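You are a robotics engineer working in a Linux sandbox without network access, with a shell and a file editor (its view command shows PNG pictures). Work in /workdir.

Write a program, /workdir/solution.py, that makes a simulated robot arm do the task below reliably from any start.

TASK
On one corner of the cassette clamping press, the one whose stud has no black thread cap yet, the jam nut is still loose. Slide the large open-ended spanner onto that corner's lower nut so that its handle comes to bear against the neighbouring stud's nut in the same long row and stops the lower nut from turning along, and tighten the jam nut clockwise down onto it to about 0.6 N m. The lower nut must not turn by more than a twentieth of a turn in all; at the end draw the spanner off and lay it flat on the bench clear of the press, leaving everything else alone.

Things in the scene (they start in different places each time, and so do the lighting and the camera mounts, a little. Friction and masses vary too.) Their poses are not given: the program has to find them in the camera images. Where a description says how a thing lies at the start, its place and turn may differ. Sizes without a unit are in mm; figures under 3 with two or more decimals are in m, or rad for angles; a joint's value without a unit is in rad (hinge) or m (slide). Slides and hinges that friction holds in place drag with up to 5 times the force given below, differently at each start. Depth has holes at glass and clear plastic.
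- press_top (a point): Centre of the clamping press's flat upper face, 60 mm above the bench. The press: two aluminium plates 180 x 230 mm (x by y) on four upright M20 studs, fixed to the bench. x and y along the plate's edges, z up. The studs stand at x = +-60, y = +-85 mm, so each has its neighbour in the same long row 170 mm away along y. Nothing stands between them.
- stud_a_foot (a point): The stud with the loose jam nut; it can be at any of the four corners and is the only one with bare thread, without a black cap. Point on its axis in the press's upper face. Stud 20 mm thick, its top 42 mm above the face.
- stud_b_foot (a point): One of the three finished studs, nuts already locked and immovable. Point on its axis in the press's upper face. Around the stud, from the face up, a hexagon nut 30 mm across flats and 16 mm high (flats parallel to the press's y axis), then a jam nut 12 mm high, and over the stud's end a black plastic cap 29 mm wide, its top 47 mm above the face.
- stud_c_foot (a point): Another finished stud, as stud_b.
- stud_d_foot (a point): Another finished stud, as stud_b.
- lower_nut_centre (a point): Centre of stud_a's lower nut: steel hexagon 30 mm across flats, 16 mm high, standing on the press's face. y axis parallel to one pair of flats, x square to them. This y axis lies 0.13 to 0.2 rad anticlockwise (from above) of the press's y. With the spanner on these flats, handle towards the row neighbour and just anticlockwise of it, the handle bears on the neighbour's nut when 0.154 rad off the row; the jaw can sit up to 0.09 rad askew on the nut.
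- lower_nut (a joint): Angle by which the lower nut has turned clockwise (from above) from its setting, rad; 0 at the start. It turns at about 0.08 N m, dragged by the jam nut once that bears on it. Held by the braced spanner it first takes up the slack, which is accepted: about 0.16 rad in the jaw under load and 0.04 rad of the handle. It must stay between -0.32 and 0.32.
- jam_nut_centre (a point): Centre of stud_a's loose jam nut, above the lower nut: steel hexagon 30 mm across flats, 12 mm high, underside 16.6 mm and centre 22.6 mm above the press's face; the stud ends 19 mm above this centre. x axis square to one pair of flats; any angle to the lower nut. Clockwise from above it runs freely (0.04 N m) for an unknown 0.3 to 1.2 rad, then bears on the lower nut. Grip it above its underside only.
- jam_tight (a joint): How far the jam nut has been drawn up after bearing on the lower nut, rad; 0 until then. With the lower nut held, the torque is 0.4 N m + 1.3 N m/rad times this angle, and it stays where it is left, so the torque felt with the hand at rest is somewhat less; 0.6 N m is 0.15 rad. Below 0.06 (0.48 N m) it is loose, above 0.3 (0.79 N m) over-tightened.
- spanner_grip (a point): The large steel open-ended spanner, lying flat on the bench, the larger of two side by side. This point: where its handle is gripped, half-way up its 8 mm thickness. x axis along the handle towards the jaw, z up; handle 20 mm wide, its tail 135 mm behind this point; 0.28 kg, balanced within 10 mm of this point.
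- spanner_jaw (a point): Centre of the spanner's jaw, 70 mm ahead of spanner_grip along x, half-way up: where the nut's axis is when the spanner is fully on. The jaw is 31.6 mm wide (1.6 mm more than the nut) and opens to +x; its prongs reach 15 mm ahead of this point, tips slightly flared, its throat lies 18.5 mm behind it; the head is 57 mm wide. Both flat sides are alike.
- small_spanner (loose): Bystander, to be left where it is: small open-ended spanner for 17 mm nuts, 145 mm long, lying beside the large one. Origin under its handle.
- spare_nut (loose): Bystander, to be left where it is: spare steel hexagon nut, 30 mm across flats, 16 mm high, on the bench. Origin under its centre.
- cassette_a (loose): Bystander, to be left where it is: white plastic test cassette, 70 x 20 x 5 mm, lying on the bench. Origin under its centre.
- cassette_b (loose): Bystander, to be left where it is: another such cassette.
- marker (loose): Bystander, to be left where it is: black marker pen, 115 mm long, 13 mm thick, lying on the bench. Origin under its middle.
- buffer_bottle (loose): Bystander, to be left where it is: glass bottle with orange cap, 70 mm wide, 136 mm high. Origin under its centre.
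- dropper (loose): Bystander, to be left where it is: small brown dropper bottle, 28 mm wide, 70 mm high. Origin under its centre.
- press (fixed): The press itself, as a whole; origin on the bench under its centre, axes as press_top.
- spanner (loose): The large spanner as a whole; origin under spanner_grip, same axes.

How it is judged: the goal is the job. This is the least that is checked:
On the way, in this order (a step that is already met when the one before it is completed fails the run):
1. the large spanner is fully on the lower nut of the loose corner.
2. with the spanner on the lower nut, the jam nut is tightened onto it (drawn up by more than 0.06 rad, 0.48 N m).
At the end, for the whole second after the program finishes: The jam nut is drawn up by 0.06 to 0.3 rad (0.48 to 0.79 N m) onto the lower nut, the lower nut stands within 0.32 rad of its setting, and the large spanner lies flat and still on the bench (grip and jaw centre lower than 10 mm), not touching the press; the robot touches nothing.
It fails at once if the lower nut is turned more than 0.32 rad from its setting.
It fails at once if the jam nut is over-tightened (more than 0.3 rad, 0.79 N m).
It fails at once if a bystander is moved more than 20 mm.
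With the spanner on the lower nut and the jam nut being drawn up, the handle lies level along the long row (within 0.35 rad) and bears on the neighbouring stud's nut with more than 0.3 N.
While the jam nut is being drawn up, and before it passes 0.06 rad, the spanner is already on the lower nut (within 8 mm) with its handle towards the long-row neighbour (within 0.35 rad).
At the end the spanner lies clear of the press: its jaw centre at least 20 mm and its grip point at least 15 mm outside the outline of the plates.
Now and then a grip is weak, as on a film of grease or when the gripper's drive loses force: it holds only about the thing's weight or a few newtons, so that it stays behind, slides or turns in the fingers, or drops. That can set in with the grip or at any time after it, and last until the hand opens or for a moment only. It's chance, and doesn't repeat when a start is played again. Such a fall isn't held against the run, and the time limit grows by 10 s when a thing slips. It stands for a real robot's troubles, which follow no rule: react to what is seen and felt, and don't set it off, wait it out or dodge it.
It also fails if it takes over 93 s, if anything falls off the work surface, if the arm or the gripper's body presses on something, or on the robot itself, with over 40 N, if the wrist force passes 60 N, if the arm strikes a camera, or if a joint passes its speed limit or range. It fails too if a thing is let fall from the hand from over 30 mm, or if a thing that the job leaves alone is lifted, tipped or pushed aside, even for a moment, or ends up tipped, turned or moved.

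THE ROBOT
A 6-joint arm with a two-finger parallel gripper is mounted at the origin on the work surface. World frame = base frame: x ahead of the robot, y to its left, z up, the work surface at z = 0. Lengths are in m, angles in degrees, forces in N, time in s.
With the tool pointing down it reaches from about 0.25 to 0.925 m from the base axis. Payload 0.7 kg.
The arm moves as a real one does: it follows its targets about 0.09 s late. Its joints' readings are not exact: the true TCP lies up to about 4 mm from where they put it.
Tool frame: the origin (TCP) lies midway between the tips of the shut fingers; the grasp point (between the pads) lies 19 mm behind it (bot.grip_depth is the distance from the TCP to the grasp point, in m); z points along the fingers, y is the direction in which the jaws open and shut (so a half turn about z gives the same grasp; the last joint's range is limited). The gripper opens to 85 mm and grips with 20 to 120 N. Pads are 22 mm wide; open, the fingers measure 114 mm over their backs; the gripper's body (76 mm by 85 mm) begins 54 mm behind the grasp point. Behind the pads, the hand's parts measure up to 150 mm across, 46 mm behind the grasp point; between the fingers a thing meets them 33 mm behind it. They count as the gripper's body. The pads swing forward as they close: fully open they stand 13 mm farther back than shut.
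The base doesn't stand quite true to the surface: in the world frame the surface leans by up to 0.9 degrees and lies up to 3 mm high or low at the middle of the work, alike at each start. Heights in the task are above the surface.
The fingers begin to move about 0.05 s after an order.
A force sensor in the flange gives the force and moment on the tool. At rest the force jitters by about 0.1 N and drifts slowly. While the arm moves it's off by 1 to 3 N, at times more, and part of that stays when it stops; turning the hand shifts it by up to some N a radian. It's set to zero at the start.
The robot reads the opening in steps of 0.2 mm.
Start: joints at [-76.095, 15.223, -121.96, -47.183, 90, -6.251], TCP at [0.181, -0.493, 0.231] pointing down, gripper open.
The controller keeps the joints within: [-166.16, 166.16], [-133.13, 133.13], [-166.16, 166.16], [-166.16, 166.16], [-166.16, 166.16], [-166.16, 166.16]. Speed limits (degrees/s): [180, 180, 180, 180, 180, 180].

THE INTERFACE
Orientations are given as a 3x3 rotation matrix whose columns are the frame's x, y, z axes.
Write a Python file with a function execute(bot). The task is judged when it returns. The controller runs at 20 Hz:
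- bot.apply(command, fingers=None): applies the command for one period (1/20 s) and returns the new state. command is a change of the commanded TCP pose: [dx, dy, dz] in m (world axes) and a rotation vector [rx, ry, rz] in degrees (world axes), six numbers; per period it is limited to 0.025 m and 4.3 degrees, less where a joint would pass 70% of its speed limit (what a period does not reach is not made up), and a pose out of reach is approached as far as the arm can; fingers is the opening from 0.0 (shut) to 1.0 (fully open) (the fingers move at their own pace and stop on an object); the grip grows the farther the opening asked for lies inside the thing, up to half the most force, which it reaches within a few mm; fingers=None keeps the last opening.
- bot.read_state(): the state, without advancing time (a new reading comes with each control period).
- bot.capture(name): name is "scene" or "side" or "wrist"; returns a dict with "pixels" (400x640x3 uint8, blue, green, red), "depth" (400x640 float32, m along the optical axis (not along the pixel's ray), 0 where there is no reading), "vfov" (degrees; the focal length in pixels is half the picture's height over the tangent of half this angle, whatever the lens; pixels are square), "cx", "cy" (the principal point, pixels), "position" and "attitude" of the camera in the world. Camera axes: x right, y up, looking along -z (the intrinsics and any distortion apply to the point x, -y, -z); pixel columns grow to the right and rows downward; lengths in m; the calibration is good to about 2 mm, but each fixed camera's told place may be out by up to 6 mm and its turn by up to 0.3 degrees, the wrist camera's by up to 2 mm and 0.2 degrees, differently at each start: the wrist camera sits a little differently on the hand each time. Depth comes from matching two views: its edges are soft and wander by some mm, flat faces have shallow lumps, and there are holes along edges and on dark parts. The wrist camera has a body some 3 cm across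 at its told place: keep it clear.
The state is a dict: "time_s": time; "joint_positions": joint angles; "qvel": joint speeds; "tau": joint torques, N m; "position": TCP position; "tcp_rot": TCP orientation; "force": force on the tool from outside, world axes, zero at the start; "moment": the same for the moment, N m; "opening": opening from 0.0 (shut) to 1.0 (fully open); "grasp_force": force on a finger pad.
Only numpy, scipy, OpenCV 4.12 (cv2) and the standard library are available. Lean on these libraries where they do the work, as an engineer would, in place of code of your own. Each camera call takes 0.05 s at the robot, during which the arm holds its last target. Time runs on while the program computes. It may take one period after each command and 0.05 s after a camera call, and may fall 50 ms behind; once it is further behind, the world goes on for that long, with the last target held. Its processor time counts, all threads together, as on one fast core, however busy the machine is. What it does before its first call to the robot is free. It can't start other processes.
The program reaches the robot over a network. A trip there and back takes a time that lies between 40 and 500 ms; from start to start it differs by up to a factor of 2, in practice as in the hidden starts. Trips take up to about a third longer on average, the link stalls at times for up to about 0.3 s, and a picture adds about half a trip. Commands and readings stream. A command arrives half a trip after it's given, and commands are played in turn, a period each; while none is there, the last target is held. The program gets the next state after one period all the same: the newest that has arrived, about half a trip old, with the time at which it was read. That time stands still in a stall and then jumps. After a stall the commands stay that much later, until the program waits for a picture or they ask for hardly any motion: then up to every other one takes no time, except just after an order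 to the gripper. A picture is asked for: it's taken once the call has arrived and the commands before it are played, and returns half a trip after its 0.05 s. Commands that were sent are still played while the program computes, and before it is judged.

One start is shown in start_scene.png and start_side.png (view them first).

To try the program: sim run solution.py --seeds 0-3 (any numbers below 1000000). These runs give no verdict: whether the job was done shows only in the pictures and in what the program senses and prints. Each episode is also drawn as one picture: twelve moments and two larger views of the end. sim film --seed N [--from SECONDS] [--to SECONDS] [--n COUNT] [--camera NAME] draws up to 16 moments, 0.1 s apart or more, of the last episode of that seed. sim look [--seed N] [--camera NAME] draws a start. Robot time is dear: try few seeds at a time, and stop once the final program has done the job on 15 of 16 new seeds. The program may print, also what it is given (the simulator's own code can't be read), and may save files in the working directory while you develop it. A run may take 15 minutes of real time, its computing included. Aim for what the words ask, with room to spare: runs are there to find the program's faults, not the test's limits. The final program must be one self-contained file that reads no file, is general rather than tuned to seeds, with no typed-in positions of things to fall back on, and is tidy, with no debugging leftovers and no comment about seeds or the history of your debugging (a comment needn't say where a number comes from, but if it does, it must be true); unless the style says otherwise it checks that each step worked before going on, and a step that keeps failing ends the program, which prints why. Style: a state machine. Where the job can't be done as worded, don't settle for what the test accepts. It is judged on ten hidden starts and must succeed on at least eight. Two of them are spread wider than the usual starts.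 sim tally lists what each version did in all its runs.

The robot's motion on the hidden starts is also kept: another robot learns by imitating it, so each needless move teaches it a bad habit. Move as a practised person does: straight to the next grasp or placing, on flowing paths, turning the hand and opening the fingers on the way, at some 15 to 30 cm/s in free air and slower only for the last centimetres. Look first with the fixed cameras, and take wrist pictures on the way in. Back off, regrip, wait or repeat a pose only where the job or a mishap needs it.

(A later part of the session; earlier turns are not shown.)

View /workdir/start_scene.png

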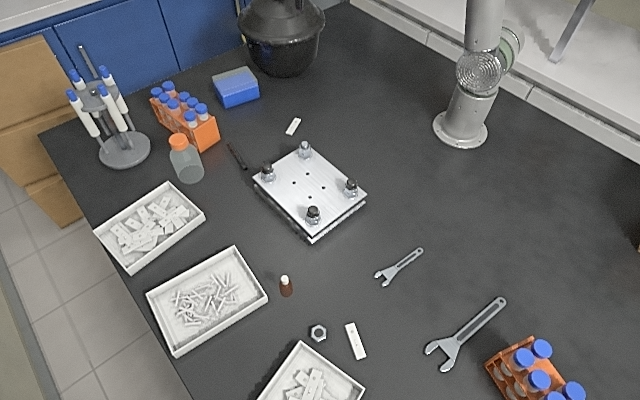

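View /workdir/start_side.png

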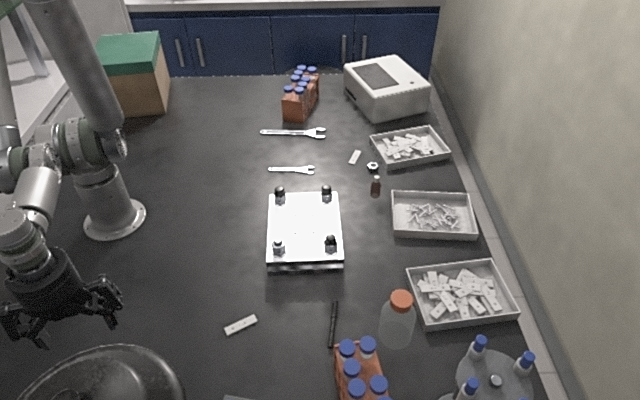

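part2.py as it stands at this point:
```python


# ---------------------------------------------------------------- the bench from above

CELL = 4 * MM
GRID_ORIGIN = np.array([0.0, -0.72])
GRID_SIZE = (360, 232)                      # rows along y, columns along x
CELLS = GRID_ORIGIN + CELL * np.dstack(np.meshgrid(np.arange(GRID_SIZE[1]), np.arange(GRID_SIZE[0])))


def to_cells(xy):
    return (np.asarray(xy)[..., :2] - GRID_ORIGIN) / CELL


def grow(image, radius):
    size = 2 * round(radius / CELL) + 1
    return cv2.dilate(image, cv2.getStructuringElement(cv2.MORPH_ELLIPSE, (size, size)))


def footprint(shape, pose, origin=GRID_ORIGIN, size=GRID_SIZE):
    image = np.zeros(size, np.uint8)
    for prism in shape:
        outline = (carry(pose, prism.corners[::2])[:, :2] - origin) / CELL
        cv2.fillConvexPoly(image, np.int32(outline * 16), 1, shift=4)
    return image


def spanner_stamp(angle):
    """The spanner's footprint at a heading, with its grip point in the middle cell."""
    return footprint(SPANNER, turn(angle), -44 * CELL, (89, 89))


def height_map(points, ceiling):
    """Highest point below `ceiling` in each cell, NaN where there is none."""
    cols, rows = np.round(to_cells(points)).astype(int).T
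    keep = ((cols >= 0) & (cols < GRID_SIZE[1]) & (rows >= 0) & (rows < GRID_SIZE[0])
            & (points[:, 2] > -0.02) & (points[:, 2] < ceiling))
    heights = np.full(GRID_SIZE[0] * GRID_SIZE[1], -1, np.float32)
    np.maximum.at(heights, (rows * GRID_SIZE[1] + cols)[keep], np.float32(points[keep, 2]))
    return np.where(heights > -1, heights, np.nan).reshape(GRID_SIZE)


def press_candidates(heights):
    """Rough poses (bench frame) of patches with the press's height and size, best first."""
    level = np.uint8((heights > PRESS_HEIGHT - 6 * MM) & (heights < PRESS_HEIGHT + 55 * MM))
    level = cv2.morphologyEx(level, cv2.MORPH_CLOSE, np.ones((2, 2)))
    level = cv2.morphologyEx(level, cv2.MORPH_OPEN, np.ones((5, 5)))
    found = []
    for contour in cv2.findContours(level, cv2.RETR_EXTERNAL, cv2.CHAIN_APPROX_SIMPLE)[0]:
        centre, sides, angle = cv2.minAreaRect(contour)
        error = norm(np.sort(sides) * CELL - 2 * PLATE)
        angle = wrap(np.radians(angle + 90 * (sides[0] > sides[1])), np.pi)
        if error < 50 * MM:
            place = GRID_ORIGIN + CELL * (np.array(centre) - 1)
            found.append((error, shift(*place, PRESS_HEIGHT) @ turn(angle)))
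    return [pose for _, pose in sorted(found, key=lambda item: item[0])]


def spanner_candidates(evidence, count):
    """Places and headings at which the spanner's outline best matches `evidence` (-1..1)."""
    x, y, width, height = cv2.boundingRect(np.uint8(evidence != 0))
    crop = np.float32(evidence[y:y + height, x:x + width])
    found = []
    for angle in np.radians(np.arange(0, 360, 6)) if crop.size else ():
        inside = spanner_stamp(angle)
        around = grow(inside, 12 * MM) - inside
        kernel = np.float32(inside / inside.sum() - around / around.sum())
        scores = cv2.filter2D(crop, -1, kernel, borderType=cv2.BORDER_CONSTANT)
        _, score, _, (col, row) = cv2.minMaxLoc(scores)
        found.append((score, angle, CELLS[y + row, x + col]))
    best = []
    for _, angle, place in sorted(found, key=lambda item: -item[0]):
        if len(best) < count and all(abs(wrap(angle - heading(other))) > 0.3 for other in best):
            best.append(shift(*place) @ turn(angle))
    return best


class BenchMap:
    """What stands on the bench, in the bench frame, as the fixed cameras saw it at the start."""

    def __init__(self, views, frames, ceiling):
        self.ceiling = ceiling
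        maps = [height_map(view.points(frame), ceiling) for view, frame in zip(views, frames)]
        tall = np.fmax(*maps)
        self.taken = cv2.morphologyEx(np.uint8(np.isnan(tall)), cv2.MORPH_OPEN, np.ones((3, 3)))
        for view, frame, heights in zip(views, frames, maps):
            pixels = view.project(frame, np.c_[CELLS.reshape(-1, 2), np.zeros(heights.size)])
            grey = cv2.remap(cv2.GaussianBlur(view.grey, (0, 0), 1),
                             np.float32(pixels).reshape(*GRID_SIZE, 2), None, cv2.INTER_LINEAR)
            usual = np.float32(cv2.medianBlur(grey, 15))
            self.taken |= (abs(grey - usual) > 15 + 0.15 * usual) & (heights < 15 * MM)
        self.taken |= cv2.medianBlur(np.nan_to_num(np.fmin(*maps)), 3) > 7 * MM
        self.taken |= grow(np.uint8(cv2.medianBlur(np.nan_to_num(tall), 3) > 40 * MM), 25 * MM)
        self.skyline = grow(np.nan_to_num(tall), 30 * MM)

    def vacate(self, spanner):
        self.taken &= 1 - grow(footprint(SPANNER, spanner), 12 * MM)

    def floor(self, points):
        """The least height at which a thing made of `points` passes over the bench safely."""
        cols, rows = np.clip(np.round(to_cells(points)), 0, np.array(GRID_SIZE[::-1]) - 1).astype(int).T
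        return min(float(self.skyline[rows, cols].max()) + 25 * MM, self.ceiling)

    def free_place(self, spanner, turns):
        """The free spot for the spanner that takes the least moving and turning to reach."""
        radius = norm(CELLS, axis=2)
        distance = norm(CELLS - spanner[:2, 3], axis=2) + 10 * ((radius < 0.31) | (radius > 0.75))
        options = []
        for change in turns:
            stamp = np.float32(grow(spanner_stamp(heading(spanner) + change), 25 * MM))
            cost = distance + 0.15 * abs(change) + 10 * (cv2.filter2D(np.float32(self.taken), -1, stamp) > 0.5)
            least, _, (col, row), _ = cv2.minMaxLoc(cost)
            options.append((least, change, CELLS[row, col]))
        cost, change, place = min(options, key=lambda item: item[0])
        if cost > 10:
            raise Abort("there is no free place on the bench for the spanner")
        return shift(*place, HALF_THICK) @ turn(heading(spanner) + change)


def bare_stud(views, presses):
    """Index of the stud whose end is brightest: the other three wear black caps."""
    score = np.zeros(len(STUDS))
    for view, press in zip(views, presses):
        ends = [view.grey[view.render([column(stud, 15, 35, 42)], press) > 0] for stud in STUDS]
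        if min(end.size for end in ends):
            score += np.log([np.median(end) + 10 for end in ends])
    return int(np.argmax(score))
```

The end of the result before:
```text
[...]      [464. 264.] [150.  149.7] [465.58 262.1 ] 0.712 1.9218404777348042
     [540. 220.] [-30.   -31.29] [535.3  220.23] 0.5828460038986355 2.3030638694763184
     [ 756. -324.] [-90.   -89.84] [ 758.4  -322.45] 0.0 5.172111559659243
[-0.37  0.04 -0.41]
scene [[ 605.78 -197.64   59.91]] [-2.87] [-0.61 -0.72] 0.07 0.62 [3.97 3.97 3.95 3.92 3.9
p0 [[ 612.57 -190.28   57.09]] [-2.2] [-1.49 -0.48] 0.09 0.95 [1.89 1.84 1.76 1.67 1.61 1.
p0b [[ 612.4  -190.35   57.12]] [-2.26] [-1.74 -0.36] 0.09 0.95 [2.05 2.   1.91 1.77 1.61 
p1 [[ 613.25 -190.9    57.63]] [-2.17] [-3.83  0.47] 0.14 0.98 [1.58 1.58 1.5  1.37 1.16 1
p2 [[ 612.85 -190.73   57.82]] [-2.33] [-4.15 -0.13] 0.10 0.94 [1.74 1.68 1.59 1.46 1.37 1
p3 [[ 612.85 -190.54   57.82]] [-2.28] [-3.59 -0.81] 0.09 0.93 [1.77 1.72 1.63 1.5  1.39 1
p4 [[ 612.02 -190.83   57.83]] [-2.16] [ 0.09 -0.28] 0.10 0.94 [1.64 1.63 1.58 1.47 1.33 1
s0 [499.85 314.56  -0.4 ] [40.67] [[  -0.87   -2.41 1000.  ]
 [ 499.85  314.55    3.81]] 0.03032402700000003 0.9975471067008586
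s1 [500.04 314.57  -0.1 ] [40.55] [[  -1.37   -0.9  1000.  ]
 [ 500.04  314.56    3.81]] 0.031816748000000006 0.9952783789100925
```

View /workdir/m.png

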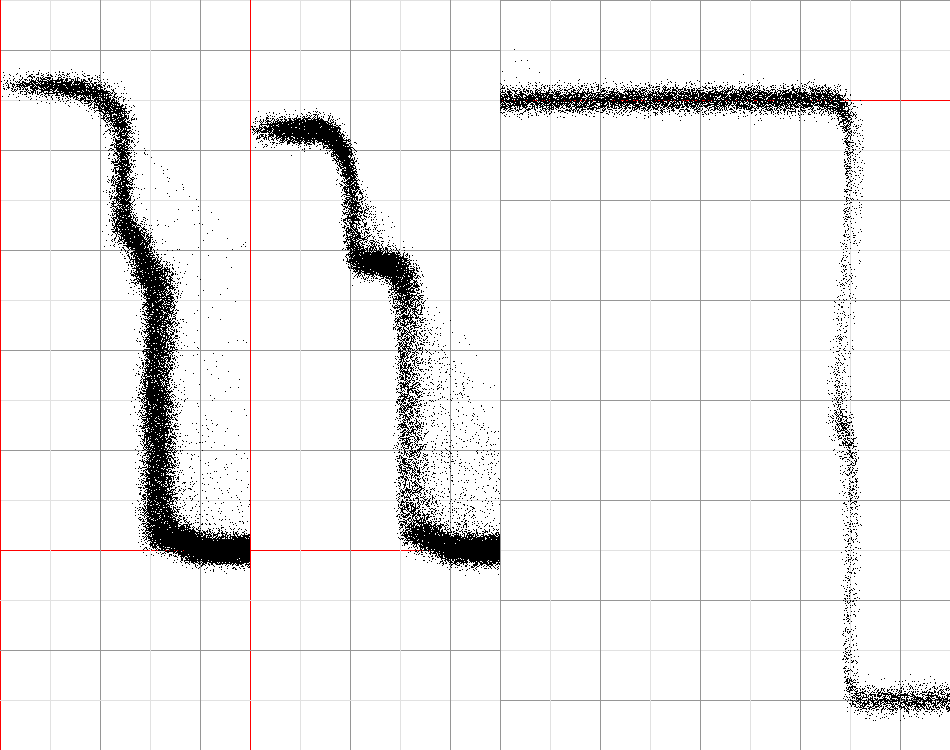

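```bash
cd /workdir; OMP_NUM_THREADS=1 python3 a5.py >/dev/null
```

View /workdir/m.png

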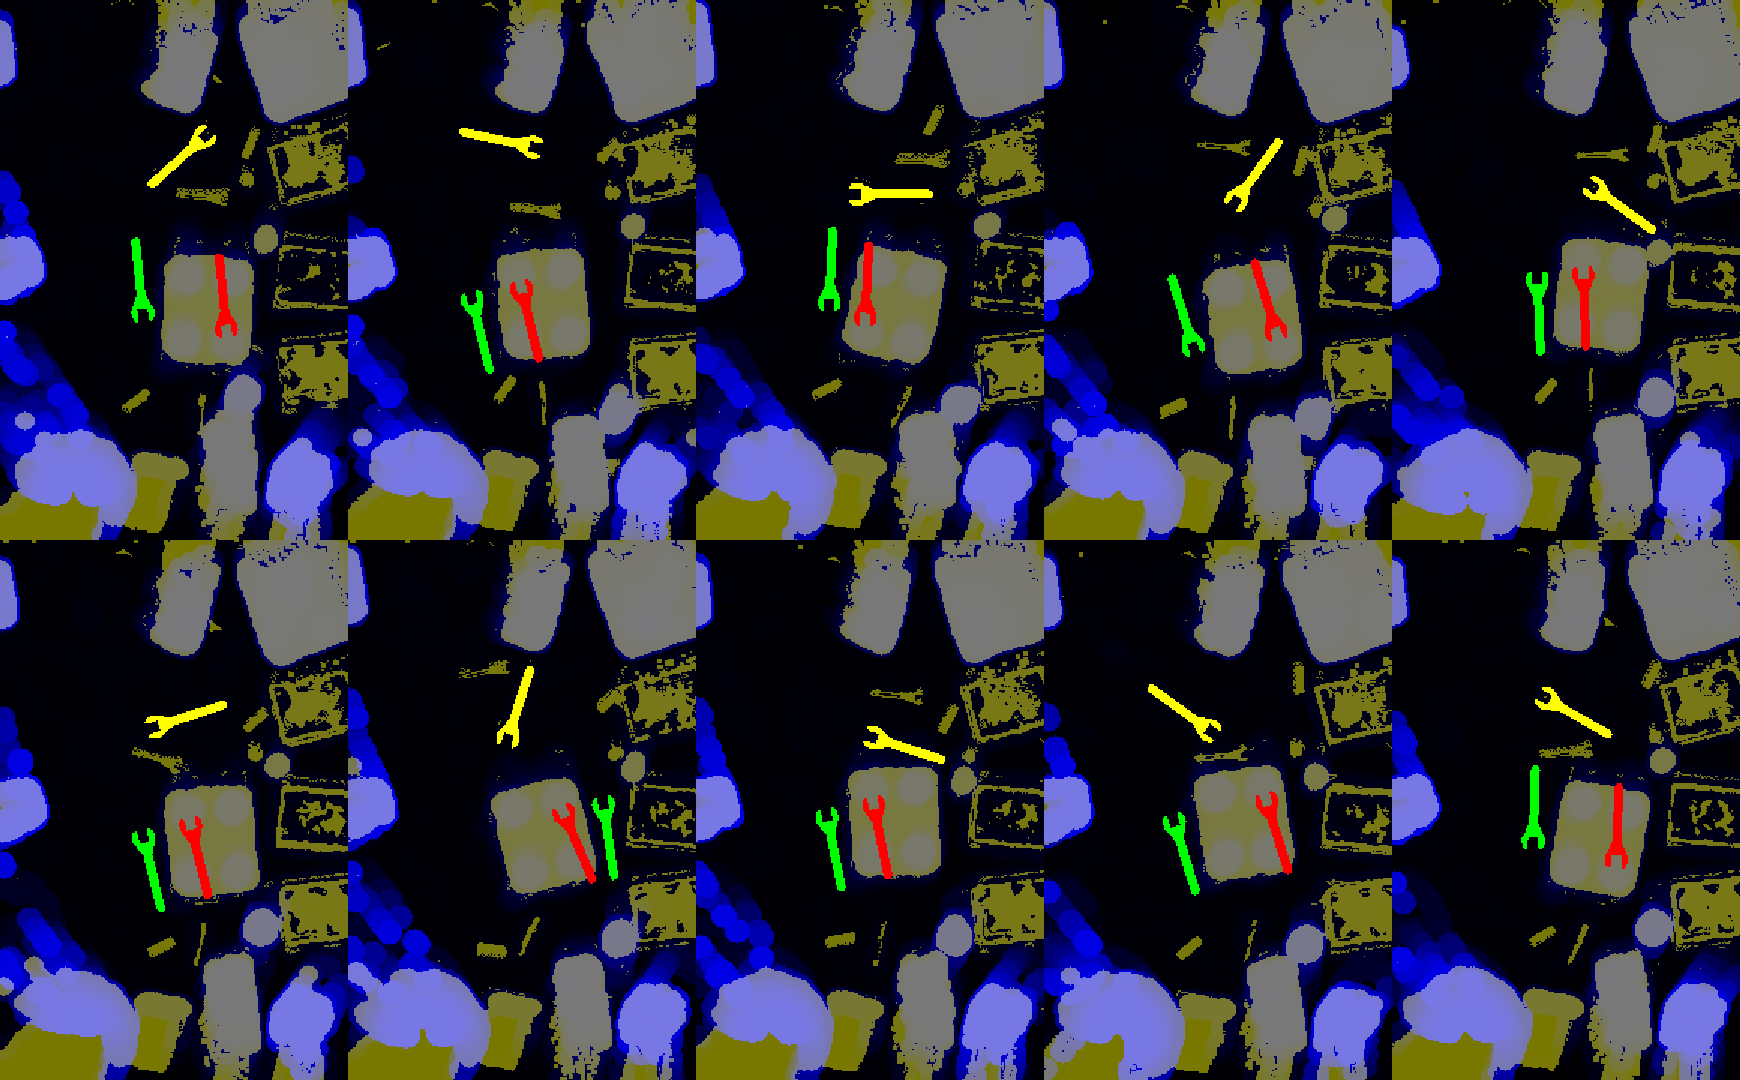

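```bash
cd /workdir; sed -i 's/grow(spanner_stamp(heading(spanner) + change), 25 \* MM)/grow(spanner_stamp(heading(spanner) + change), 35 * MM)/' part2.py
cat > part3.py <<'E'


# ---------------------------------------------------------------- the arm

FULL_GAP = 85 * MM
FAST = 0.28                                 # m/s in free air
TURN_RATE = np.radians(80)
WRIST_RATE = np.radians(110)                # of the last joint
WRIST_LIMIT = np.radians(162)
WRIST_OFFSET = 57 * MM                      # of the tool from the arm's plane


class Slipped(Exception):
    """The spanner is no longer gripped by its flanks."""


def coordinates(tool, near_yaw):
    """A tool pose as (x, y, z, two tilt angles, yaw), the yaw taken nearest to `near_yaw`."""
    upright = tool @ DOWN
    axis = np.cross([0, 0, 1], upright[:3, 2])
    tilt = axis / np.sinc(lean(upright) / np.pi)
    yaw = heading(twist([0, 0, 0, *-tilt]) @ upright)
    return np.r_[tool[:3, 3], tilt[:2], near_yaw + wrap(yaw - near_yaw)]


def tool_pose(q):
    return twist([*q[:5], 0]) @ turn(q[5]) @ DOWN


def arm_azimuth(q):
    return np.arctan2(q[1], q[0]) - np.arcsin(WRIST_OFFSET / max(np.hypot(q[0], q[1]), 0.1))


def wrist_angle(q):
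    """The last joint's angle for a tool that points about straight down."""
    return arm_azimuth(q) - q[5]


def reachable(tool):
    """Coordinates of a tool pose with the yaw that the last joint's range allows."""
    return coordinates(tool, arm_azimuth(tool[:3, 3]))


class Arm:
    """Streams smooth motions to the robot and keeps track of what it feels."""

    def __init__(self, bot):
        self.bot = bot
        self.state = bot.read_state()
        self.q = reachable(self.measured)       # the commanded pose
        self.gap = FULL_GAP                     # the commanded opening
        self.holding = False
        self.recent = [self.reading()]
        self.idle = []                          # (yaw, wrench) felt in free air

    @property
    def measured(self):
        return rigid(self.state["tcp_rot"], self.state["position"])

    @property
    def tool(self):
        return tool_pose(self.q)

    @property
    def opening(self):
        return self.state["opening"] * FULL_GAP

    def reading(self):
        return np.r_[self.state["force"], self.state["moment"]]

    def wrench(self, periods=3):
        return np.mean(self.recent[-periods:], axis=0)

    def bias_model(self):
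        """The sensor's free-air reading as a function of the hand's yaw."""
        yaw, felt = map(np.array, zip(*self.idle))
        basis = np.c_[np.ones(len(yaw)), np.cos(yaw), np.sin(yaw)]
        weights = np.linalg.solve(basis.T @ basis + np.diag([0, 0.05, 0.05]), basis.T @ felt)
        return lambda angle: np.array([1, np.cos(angle), np.sin(angle)]) @ weights

    def step(self, q):
        spin = Rotation.from_matrix(tool_pose(q)[:3, :3] @ self.tool[:3, :3].T).as_rotvec(degrees=True)
        self.state = self.bot.apply(np.r_[q[:3] - self.q[:3], spin], self.gap / FULL_GAP)
        self.velocity, self.q = q - self.q, np.array(q)
        self.recent = self.recent[-19:] + [self.reading()]
        if self.holding and self.opening < 16 * MM:
            self.holding = False
            self.halt()
            raise Slipped()

    def halt(self):
        for _ in range(4):
            self.step(self.q + 0.55 * self.velocity)

    def wait(self, seconds):
        for _ in range(round(seconds / PERIOD)):
            self.step(self.q)

    def wait_for(self, condition, seconds):
        for _ in range(round(seconds / PERIOD)):
            if condition():
                return True
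            self.step(self.q)
        return condition()

    def plan(self, legs, blend):
        """Samples of a path through (coordinates, speed) legs, its corners and ends rounded."""
        marks, times = [self.q], [0.0]
        for q, speed in legs:
            change = q - marks[-1]
            times.append(times[-1] + max(norm(change[:3]) / speed, norm(change[3:]) / TURN_RATE, 1e-6,
                                         abs(wrist_angle(q) - wrist_angle(marks[-1])) / WRIST_RATE))
            marks.append(q)
        window = np.hanning(round(blend / PERIOD) + 1)[1:-1]
        clock = np.arange(2 - len(window), times[-1] / PERIOD + len(window)) * PERIOD
        return np.column_stack([np.convolve(np.interp(clock, times, track), window / window.sum(), "valid")
                                for track in np.transpose(marks)])

    def travel(self, legs, blend=0.5, bump=12.0):
        """Move through free air; False if the hand ran into something and stopped there."""
        for q in self.plan(legs, blend):
            self.step(q)
            if norm(self.wrench(2)[:3] - self.wrench(12)[:3]) > bump:
                self.give_way()
                return False
            self.idle.append((heading(self.measured), self.reading()))
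        return True

    def creep(self, legs, limit, correction=None):
        """Move near contact; False if the force passed `limit` and the hand stopped there.

        `correction` maps the felt wrench to a small shift of the path for that period.
        """
        zero, drift = self.wrench(4), np.zeros(6)
        for q in self.plan(legs, 0.3):
            felt = self.wrench(2) - zero
            if norm(felt[:3]) > limit:
                self.give_way()
                return False
            if correction:
                drift[:3] += correction(felt)
            self.step(q + drift)
        return True

    def give_way(self):
        """Take the target back to where the hand was when it met resistance."""
        start, stop = self.q, coordinates(self.measured, self.q[5])
        for share in (0.5, 1, 1, 1):
            self.step(start + share * (stop - start))

    def grip(self, gap):
        """Close towards `gap` until the fingers stop; returns the opening reached."""
        before, self.gap = self.opening, gap
        self.wait_for(lambda: self.opening < before - 0.5 * MM, 1.0)
        openings = []
        while len(openings) < 3 or (np.ptp(openings[-3:]) > 0.3 * MM and len(openings) < 30):
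            self.step(self.q)
            openings.append(self.opening)
        return self.opening

    def release(self, gap):
        before, self.gap, self.holding = self.opening, gap, False
        if not self.wait_for(lambda: self.opening > min(before + 6 * MM, gap - 2 * MM), 2.0):
            raise Abort("the fingers do not open")


# ---------------------------------------------------------------- the job

HANDLE_GAP = 38 * MM                        # opening for taking the 20 mm handle
NUT_GAP = 50 * MM                           # opening for taking the 30 mm nut
TIP_CLEARANCE = 1.7 * MM                    # finger tips above the spanner's underside
BEARING_ANGLE = 0.154                       # handle off the row when it touches the neighbour
SLIDE_ANGLE = 0.175                         # ... and while it slides past
SLIDE_HEIGHT = 3.5 * MM                     # spanner above the press's face while it slides
STAND_OFF = 34 * MM                         # jaw centre short of the nut, prongs clear of it
TORQUE = 0.6
TORQUE_ONSET = 0.4                          # the jam nut starts to draw up
TORQUE_SLOPE = 1.3                          # N m/rad from there on
LONGEST_TURN = 1.75                         # free run, slack and drawing up together

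SPANNER_POINTS = np.array([(x, 0, 0) for x in range(-135, 60, 24)] + [(85, 22, 0), (85, -22, 0)]) * MM
HAND_POINTS = np.array([(0, 0, 0), (0, 25, 0), (0, -25, 0)]) * MM


class Job:
    """The state machine: each state is a method that does one step and returns the next."""

    VISITS = 6                              # a state entered more often than this has failed

    def __init__(self, bot):
        self.bot = bot
        self.arm = Arm(bot)
        self.tightened = False
        self.hold = None                    # the spanner's pose in the tool frame while gripped

    def run(self):
        state, visits = self.survey, {}
        while state:
            name = state.__name__
            visits[name] = visits.get(name, 0) + 1
            if visits[name] > self.VISITS:
                raise Abort(f"the step '{name}' keeps failing")
            self.report(name)
            try:
                state = state()
            except Slipped:
                self.report("the spanner slipped")
                state = self.recover

    def report(self, text):
        print(f"{self.arm.state['time_s']:5.1f} s  {text}")

    # ---- geometry

    @property
    def nut(self):
        """Foot of the loose stud, x pointing along the long row away from its neighbour."""
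        stud = STUDS[self.loose]
        return self.press @ shift(*stud) @ turn(np.sign(stud[1]) * np.pi / 2)

    def on_nut(self, angle, back=0.0, lift=0.0):
        """The spanner's pose with its handle `angle` off the row, drawn `back` and lifted."""
        return self.nut @ turn(angle) @ shift(-JAW - back, 0, HALF_THICK + lift)

    def seat(self, spanner):
        """How a spanner lies to the nut: (angle off the row, back, sideways, lift, lean)."""
        local = inv(self.nut) @ spanner
        jaw = (turn(-heading(local)) @ local @ shift(JAW))[:3, 3]
        return heading(local), -jaw[0], jaw[1], jaw[2] - HALF_THICK, lean(local)

    def engaged(self, spanner, depth=STAND_OFF - 8 * MM):
        """Whether the jaw is around the lower nut, at most `depth` short of fully on."""
        angle, back, side, lift, tilt = self.seat(spanner)
        return 0.1 < angle < 0.35 and -5 * MM < back < depth and abs(side) < 5 * MM \
            and lift < 9 * MM and tilt < 0.15

    def grasp_pose(self, spanner):
        """The tool on the handle: camera over the jaw, unless the last joint cannot turn so."""
        tool = spanner @ shift(z=TIP_CLEARANCE - HALF_THICK) @ DOWN
        if abs(wrist_angle(reachable(tool))) > WRIST_LIMIT - 0.05:
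            tool = tool @ turn(np.pi)
        return tool

    def tool_for(self, spanner):
        return reachable(spanner @ inv(self.hold))

    def route(self, goal, lift=0.0):
        """Legs to `goal`: a low arch over the bench, straight up at first by at least `lift`."""
        start = self.arm.q
        shares = np.linspace(0, 1, 21)
        path = start + shares[:, None] * (goal - start)
        radius = norm(path[:, :2], axis=1)
        path[:, :2] *= np.maximum(1, min(0.36, radius[0], radius[-1]) / radius)[:, None]
        load = HAND_POINTS if self.hold is None else carry(self.hold, SPANNER_POINTS)
        heights = []
        for q in path:
            points = carry(inv(self.bench) @ tool_pose(q), load)
            heights.append(q[2] + self.map.floor(points) - points[:, 2].min())
        heights[0] = max(heights[0], start[2] + lift)
        heights[-1] = max(heights[-1], goal[2])
        for i in range(len(path)):
            for j in range(i + 2, len(path)):
                heights[i:j + 1] = np.maximum(heights[i:j + 1], np.linspace(heights[i], heights[j], j - i + 1))
        path[:, 2] = heights
        return [(q, FAST) for q in (*path, goal)]

    def go(self, legs, **options):
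        if not self.arm.travel(legs, **options):
            raise Abort("the hand ran into something in what should be free air")

    # ---- seeing

    def look(self):
        """A wrist picture with the mount error taken out and the fingers blanked."""
        view = View(self.bot.capture("wrist"))
        self.arm.state = self.bot.read_state()
        view.tool = view.camera @ inv(self.told_mount)
        view.camera = view.tool @ self.mount
        view.blank(hand_shape(self.arm.opening), view.tool)
        view.bench = view.fit_plane(self.bench)
        view.ground = view.render_plane(view.bench)
        return view

    def backdrop(self, view):
        return np.maximum(view.ground, view.render(press_shape(self.loose), self.press))

    def see_press(self, view, spanner):
        front = np.maximum(view.ground, view.render(SPANNER, spanner))
        shape = press_shape(self.loose)
        press = view.fit(shape, self.press, front, [8 * MM, 8 * MM, 8 * MM, 0.02, 0.02, 0.03])
        if view.agreement(shape, press, front) < 0.6:
            return False
        self.press = press
        return True

    def see_spanner(self, view, guess):
        """The loose spanner's pose near `guess`, or None if it is not there."""
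        behind = self.backdrop(view)
        spanner = view.fit(SPANNER, guess, behind, [20 * MM, 20 * MM, 10 * MM, 0.05, 0.1, 0.2])
        return spanner if view.agreement(SPANNER, spanner, behind) > 0.85 else None

    def see_hold(self, view):
        """The gripped spanner's pose in the tool frame, or None if it cannot be made out."""
        x, y, z = view.points(view.tool, 2).T
        z = z - self.hold[2, 3] + HALF_THICK
        handle = (abs(y) < 7 * MM) & (np.hypot(x, z) > 15 * MM) & (np.hypot(x, z) < 45 * MM) & (x > 0)
        if handle.sum() < 20:
            return None
        pitch = np.median(np.arctan2(z[handle], x[handle]))
        pivot = shift(z=self.hold[2, 3])
        along = self.hold[:3, 0] * np.sign(self.hold[0, 0])
        guess = pivot @ twist([0, 0, 0, 0, np.arctan2(along[2], along[0]) - pitch, 0]) @ inv(pivot) @ self.hold
        head_in_view = guess[0, 0] > 0
        behind = self.backdrop(view)
        spanner = view.fit(SPANNER, view.tool @ guess, behind,
                           [20 * MM * head_in_view, 1 * MM, 3 * MM, 0.004, 0.1, 0.01])
        if view.agreement(SPANNER, spanner, behind) < 0.8:
            return None
        return inv(view.tool) @ spanner

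    def see_jam_nut(self, view, spanner):
        """Angle of one pair of the jam nut's flats in the nut frame."""
        behind = np.maximum.reduce([view.ground, view.render(SPANNER, spanner),
                                    view.render(press_shape(self.loose, jam_width=20), self.press)])
        window = view.window(JAM_NUT, self.nut, 6)
        angles = np.radians(np.arange(0, 60, 5))
        misfits = [view.misfit(JAM_NUT, self.nut @ turn(angle), behind, window) for angle in angles]
        weights = np.maximum(np.mean(misfits) - np.array(misfits), 0)
        return np.angle(weights @ np.exp(6j * angles)) / 6

    # ---- states

    def survey(self):
        """Map the bench, find press and spanner, and calibrate the wrist camera's mount."""
        views = [View(self.bot.capture(name)) for name in ("scene", "side")]
        wrist = View(self.bot.capture("wrist"))
        tool = self.arm.measured
        self.told_mount = inv(tool) @ wrist.camera
        self.mount = shift(*-mount_error(wrist, tool)) @ self.told_mount

        frames = [view.fit_plane(np.eye(4)) for view in views]
        self.bench = frames[0]
        self.map = BenchMap(views, frames, ceiling=tool[2, 3])
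        heights = height_map(views[0].points(self.bench), self.map.ceiling)
        rough = press_candidates(heights)
        if not rough:
            self.report("the press is not to be seen")
            return self.survey
        presses = [view.fit(press_shape(), frame @ rough[0], view.render_plane(frame),
                            [10 * MM, 10 * MM, 5 * MM, 0, 0, 0.05], (2, 2, 2, 1, 1))
                   for view, frame in zip(views, frames)]
        self.press, self.loose = presses[0], bare_stud(views, presses)

        evidence = np.nan_to_num(np.clip((heights - 4.5 * MM) / (3 * MM), -1, 1)) * (heights < 16 * MM)
        place = spanner_candidates(evidence, 1)[0] @ shift(z=HALF_THICK)
        self.spanner = views[0].fit(SPANNER, self.bench @ place, views[0].render_plane(self.bench),
                                    [10 * MM, 10 * MM, 0, 0, 0, 0.1], (2, 2, 1, 1))
        self.map.vacate(inv(self.bench) @ self.spanner)
        return self.reach

    def reach(self):
        """Go above the spanner's handle and look at it closely."""
        self.arm.gap = HANDLE_GAP
        local = inv(self.bench) @ self.spanner
        near_press = self.engaged(self.spanner)
        above = self.bench @ flattened(local, local[2, 3] + (45 if near_press else 85) * MM)
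        goal = reachable(self.grasp_pose(above))
        if near_press:
            self.go([(np.r_[self.arm.q[:2], goal[2], self.arm.q[3:]], FAST), (goal, FAST)])
        else:
            self.go(self.route(goal))
        view = self.look()
        if local[2, 3] > 20 * MM:
            self.see_press(view, self.spanner)
        spanner = self.see_spanner(view, self.spanner)
        if spanner is None:
            self.report("the spanner is not where it was expected")
            return self.search
        for support in (view.bench, self.press):
            local = inv(support) @ spanner
            if lean(local) < 0.04 and abs(local[2, 3] - HALF_THICK) < 2 * MM:
                spanner = support @ flattened(local, local[2, 3])
        self.spanner = spanner
        return self.take

    def take(self):
        """Go down on the handle and grip it."""
        tool = self.spanner @ shift(z=TIP_CLEARANCE - HALF_THICK) @ DOWN
        if tool[:3, 0] @ self.arm.tool[:3, 0] < 0:
            tool = tool @ turn(np.pi)
        over, close, down = (coordinates(tool @ shift(z=-height * MM), self.arm.q[5]) for height in (35, 9, 0))
        if not self.arm.travel([(over, 0.2), (close, 0.12), (down, 0.035)], blend=0.4, bump=8):
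            self.report("the fingers met something on the way down")
            return self.search
        if abs(self.arm.grip(0.0) - 20 * MM) > 2.5 * MM:
            self.report("the fingers did not close on the handle")
            return self.search
        self.hold = inv(self.arm.measured) @ self.spanner
        self.arm.holding = True
        if self.engaged(self.spanner):
            return self.draw_off if self.tightened else self.slide_on
        return self.lay_down if self.tightened else self.bring

    def bring(self):
        """Carry the spanner above the start of its slide and look at it and the press together."""
        self.go(self.route(self.tool_for(self.on_nut(SLIDE_ANGLE + 0.04, STAND_OFF, 70 * MM)), lift=30 * MM))
        view = self.look()
        seen = self.see_press(view, view.tool @ self.hold)
        hold = self.see_hold(view)
        if hold is not None:
            self.hold = hold
        if hold is None or lean(DOWN @ hold) > 0.15:
            self.report("the spanner has turned in the fingers")
            return self.lay_down
        if not seen:
            self.report("the press is not where it was expected")
            return self.bring
        legs = [(self.on_nut(SLIDE_ANGLE + 0.04, STAND_OFF, 50 * MM), 0.2),
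                (self.on_nut(SLIDE_ANGLE + 0.035, STAND_OFF, 12 * MM), 0.14),
                (self.on_nut(SLIDE_ANGLE, STAND_OFF - 4 * MM, SLIDE_HEIGHT), 0.04)]
        if not self.arm.travel([(self.tool_for(pose), speed) for pose, speed in legs], blend=0.4, bump=8):
            self.report("the spanner met something on the way down")
        return self.slide_on

    def slide_on(self):
        """Slide the jaw onto the lower nut, lay the handle to the neighbour and let go."""
        across = self.on_nut(SLIDE_ANGLE)[:3, 1]

        def centre_jaw(felt):
            push = felt[3:] @ self.press[:3, 2] / JAW
            return across * np.clip((push - np.clip(push, -0.7, 0.7)) * 0.05, -0.25, 0.25) * MM

        angle, _, _, lift, _ = self.seat(self.arm.tool @ self.hold)
        home = self.tool_for(self.on_nut(min(angle, SLIDE_ANGLE), 0, np.clip(lift, 0, SLIDE_HEIGHT)))
        if not self.arm.creep([(home, 0.018)], 10, centre_jaw):
            self.report("the spanner stopped early")
        _, back, side, _, _ = self.seat(self.arm.tool @ self.hold)
        self.spanner = self.on_nut(BEARING_ANGLE + 0.004, back) @ shift(y=side)
        self.arm.creep([(self.tool_for(self.spanner), 0.012)], 6)
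        self.arm.release(NUT_GAP)
        self.hold = None
        return self.reach_nut

    def nut_grasp(self, angle, height):
        """The tool over the jam nut's axis, its tips `height` above the press's face."""
        return self.nut @ turn(angle) @ shift(z=height - tip_setback(30 * MM)) @ DOWN

    def reach_nut(self):
        """Go above the jam nut, winding the hand back, and check that the spanner is fully on."""
        self.arm.gap = NUT_GAP
        over = coordinates(self.nut_grasp(0, 50 * MM), self.arm.q[5])
        over[:2] += 0.25 * (self.arm.q[:2] - over[:2])
        wrist = wrist_angle(reachable(self.grasp_pose(self.spanner))) - 0.6 * LONGEST_TURN / 2
        over[5] = arm_azimuth(over) - np.clip(wrist, 0.55 - WRIST_LIMIT, WRIST_LIMIT - LONGEST_TURN - 0.55)
        rise = np.r_[self.arm.q[:2], over[2] - 15 * MM, self.arm.q[3:]]
        self.go([(rise, 0.2), (over, 0.2)], blend=0.4)
        view = self.look()
        self.see_press(view, self.spanner)
        spanner = self.see_spanner(view, self.spanner)
        if spanner is None:
            self.report("the spanner is not on the nut")
            return self.search
        self.spanner = spanner
        if not self.engaged(spanner, 3 * MM):
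            self.report("the spanner is not fully on")
            return self.reach
        self.flats = self.see_jam_nut(view, spanner)
        return self.tighten

    def tighten(self):
        """Grip the jam nut by its flats and turn it clockwise up to the torque."""
        arm = self.arm
        now = heading(inv(self.nut) @ arm.tool)
        angle = now + wrap(self.flats - now, np.pi / 3)
        over, down = (coordinates(self.nut_grasp(angle, height), arm.q[5])
                      for height in (38 * MM, JAM_UNDERSIDE + 2.5 * MM))
        if not arm.travel([(over, 0.15), (down, 0.07)], blend=0.4, bump=8):
            self.report("the fingers met something on the way to the jam nut")
            return self.reach_nut
        bias = arm.bias_model()
        zero = arm.wrench(4) - bias(heading(arm.measured))

        def felt(periods):
            return arm.wrench(periods) - zero - bias(heading(arm.measured))

        if abs(arm.grip(20 * MM) - 30 * MM) > 2 * MM:
            self.report("the fingers did not close on the jam nut's flats")
            arm.release(NUT_GAP)
            return self.reach_nut
        axis, start, rate, peak = self.nut[:3, 2], arm.q[5], 0.0, 0.0
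        while start - arm.q[5] < LONGEST_TURN + 0.3 and wrist_angle(arm.q) < WRIST_LIMIT:
            torque = felt(2)[3:] @ axis
            peak = max(peak, torque)
            ahead = wrap(coordinates(arm.measured, arm.q[5])[5] - arm.q[5])
            left = (TORQUE - max(torque, TORQUE_ONSET)) / TORQUE_SLOPE - ahead
            if torque > TORQUE_ONSET and left < 0:
                break
            rate = min(rate + 0.12, 0.6 if torque < 0.25 else 0.25, max(left + 0.03, 0) / PERIOD)
            arm.step(arm.q - [0, 0, 0, 0, 0, rate * PERIOD])
        for _ in range(6):
            arm.step(arm.q)
            peak = max(peak, felt(2)[3:] @ axis)
        arm.release(NUT_GAP)
        arm.wait(0.1)
        peak -= felt(3)[3:] @ axis
        self.report(f"turned {start - arm.q[5]:.2f} rad up to {peak:.2f} N m")
        if peak < 0.53:
            return self.reach_nut
        self.tightened = True
        return self.reach

    def draw_off(self):
        """Pull the spanner straight back off the nut and check that it came along."""
        _, back, _, _, _ = self.seat(self.spanner)
        clear = self.spanner @ shift(back - STAND_OFF, 0, 2 * MM)
        if not self.arm.creep([(self.tool_for(clear), 0.035)], 25):
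            self.report("the spanner sticks")
        view = self.look()
        hold = self.see_hold(view)
        if hold is None or self.engaged(view.tool @ hold):
            self.report("the spanner did not come along")
            return self.search
        self.hold = hold
        angle, back, _, _, _ = self.seat(view.tool @ hold)
        self.go([(self.tool_for(self.on_nut(angle + 0.04, back, 10 * MM)), 0.06)], blend=0.3)
        return self.lay_down

    def lay_down(self):
        """Lay the spanner flat on the nearest free part of the bench."""
        arm = self.arm
        turns = [change for change in np.radians(np.arange(-90, 91, 15))
                 if abs(wrist_angle(arm.q) - change) < WRIST_LIMIT - 0.5]
        self.spanner = self.bench @ self.map.free_place(inv(self.bench) @ arm.tool @ self.hold, turns)
        over, close, down = (self.tool_for(self.spanner @ shift(z=height * MM)) for height in (40, 8, -6))
        self.go(self.route(over, lift=20 * MM) + [(close, 0.12)])
        arm.creep([(down, 0.015)], 3)
        arm.release(HANDLE_GAP)
        self.hold = None
        return self.withdraw if self.tightened else self.reach

    def withdraw(self):
        """Lift the hand away and check that the spanner lies flat and clear of the press."""
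        self.go([(self.arm.q + [0, 0, 90 * MM, 0, 0, 0], 0.2)])
        view = self.look()
        spanner = self.see_spanner(view, self.spanner)
        if spanner is None:
            return self.search
        self.spanner = spanner
        return None if self.laid_down(view) else self.reach

    def laid_down(self, view):
        heights = carry(inv(view.bench) @ self.spanner, SPANNER_POINTS)[:, 2]
        outside = abs(carry(inv(self.press) @ self.spanner, SPANNER_POINTS)[:, :2]) - PLATE
        return heights.max() < HALF_THICK + 3 * MM and outside.max(axis=1).min() > 25 * MM

    def recover(self):
        raise Abort("recover")

    def search(self):
        raise Abort("search")


def execute(bot):
    job = Job(bot)
    try:
        job.run()
        job.report("done")
    except Abort as reason:
        job.report(f"giving up: {reason}")
E
cat > rec.py <<'E'

_execute=execute
def execute(bot):
    import pickle,traceback
    log=[];pics=[];notes=[];ref={}
    class B:
        def apply(s,c,f=None):
            if 'inject' in globals(): c,f=inject(ref['job'],c,f,notes)
            st=bot.apply(c,f); log.append(dict(st,q=ref['job'].arm.q.copy(),f=f)); return st
        def read_state(s): return bot.read_state()
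        def capture(s,n):
            c=bot.capture(n); pics.append(dict(c,name=n,k=len(log),state=bot.read_state())); return c
    job=ref['job']=Job(B()); rep=job.report
    def report(t):
        extra=''
        if hasattr(job,'spanner') and t in('take','slide_on','tighten','reach_nut','draw_off','lay_down','done'):
            S=job.spanner if job.hold is None else job.arm.measured@job.hold
            a=job.seat(S); extra=' seat %.3f back %.1f side %.1f lift %.1f lean %.3f'%(a[0],a[1]*1e3,a[2]*1e3,a[3]*1e3,a[4])
            if job.hold is not None: extra+=' hold %s rev %d pitch %.3f yaw %.3f'%(np.round(job.hold[:3,3]*1e3,1),job.hold[0,0]<0,job.hold[2,0],job.hold[1,0])
        rep(t+extra); notes.append((len(log),t,{k:np.array(v) for k,v in vars(job).items() if k in('press','spanner','hold','bench','loose','mount','told_mount','flats')}))
    job.report=report
    try: job.run(); job.report('done')
    except Abort as e: job.report('giving up: %s'%e)
    except Exception: print(traceback.format_exc())
    f='/workdir/data/r_%d.pkl'%int(pics[0]['position'][0]*1e6); print(f)
    pickle.dump(dict(log=log,pics=pics,notes=notes),open(f,'wb'))
E
cat > mk.sh <<'E'
cat part1.py part2.py part3.py > solution.py; cat solution.py rec.py > dev.py
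E
sh mk.sh; sim run dev.py --seeds 0
```

```text
seed 0: ran (19.12 s, 0.85 s of it while the program computed)
  peaks (forces smoothed over 0.04 s; joint_speed as a share of its limit): {'wrist_N': 39.84, 'joint_speed': 0.48}
  printed:
      0.0 s  survey
      0.0 s  reach
      4.5 s  take seat 2.331 back -323.0 side 457.9 lift -64.0 lean 0.002
      6.0 s  bring
      9.4 s  slide_on seat 0.178 back 29.9 side -2.0 lift 3.9 lean 0.004 hold [ 0.2 -0.2 -1.6] rev 0 pitch -0.007 yaw 0.002
     12.1 s  reach_nut seat 0.158 back -0.0 side 0.0 lift -0.0 lean 0.000
     13.2 s  tighten seat 0.159 back -0.4 side 0.2 lift -0.0 lean 0.004
     17.5 s  turned 1.12 rad up to 0.60 N m
     17.5 s  reach
     17.8 s  giving up: the hand ran into something in what should be free air
    /workdir/data/r_861361.pkl
seed 0 drawn, picture: /workdir/pics/film_12_0.png
1 run
```

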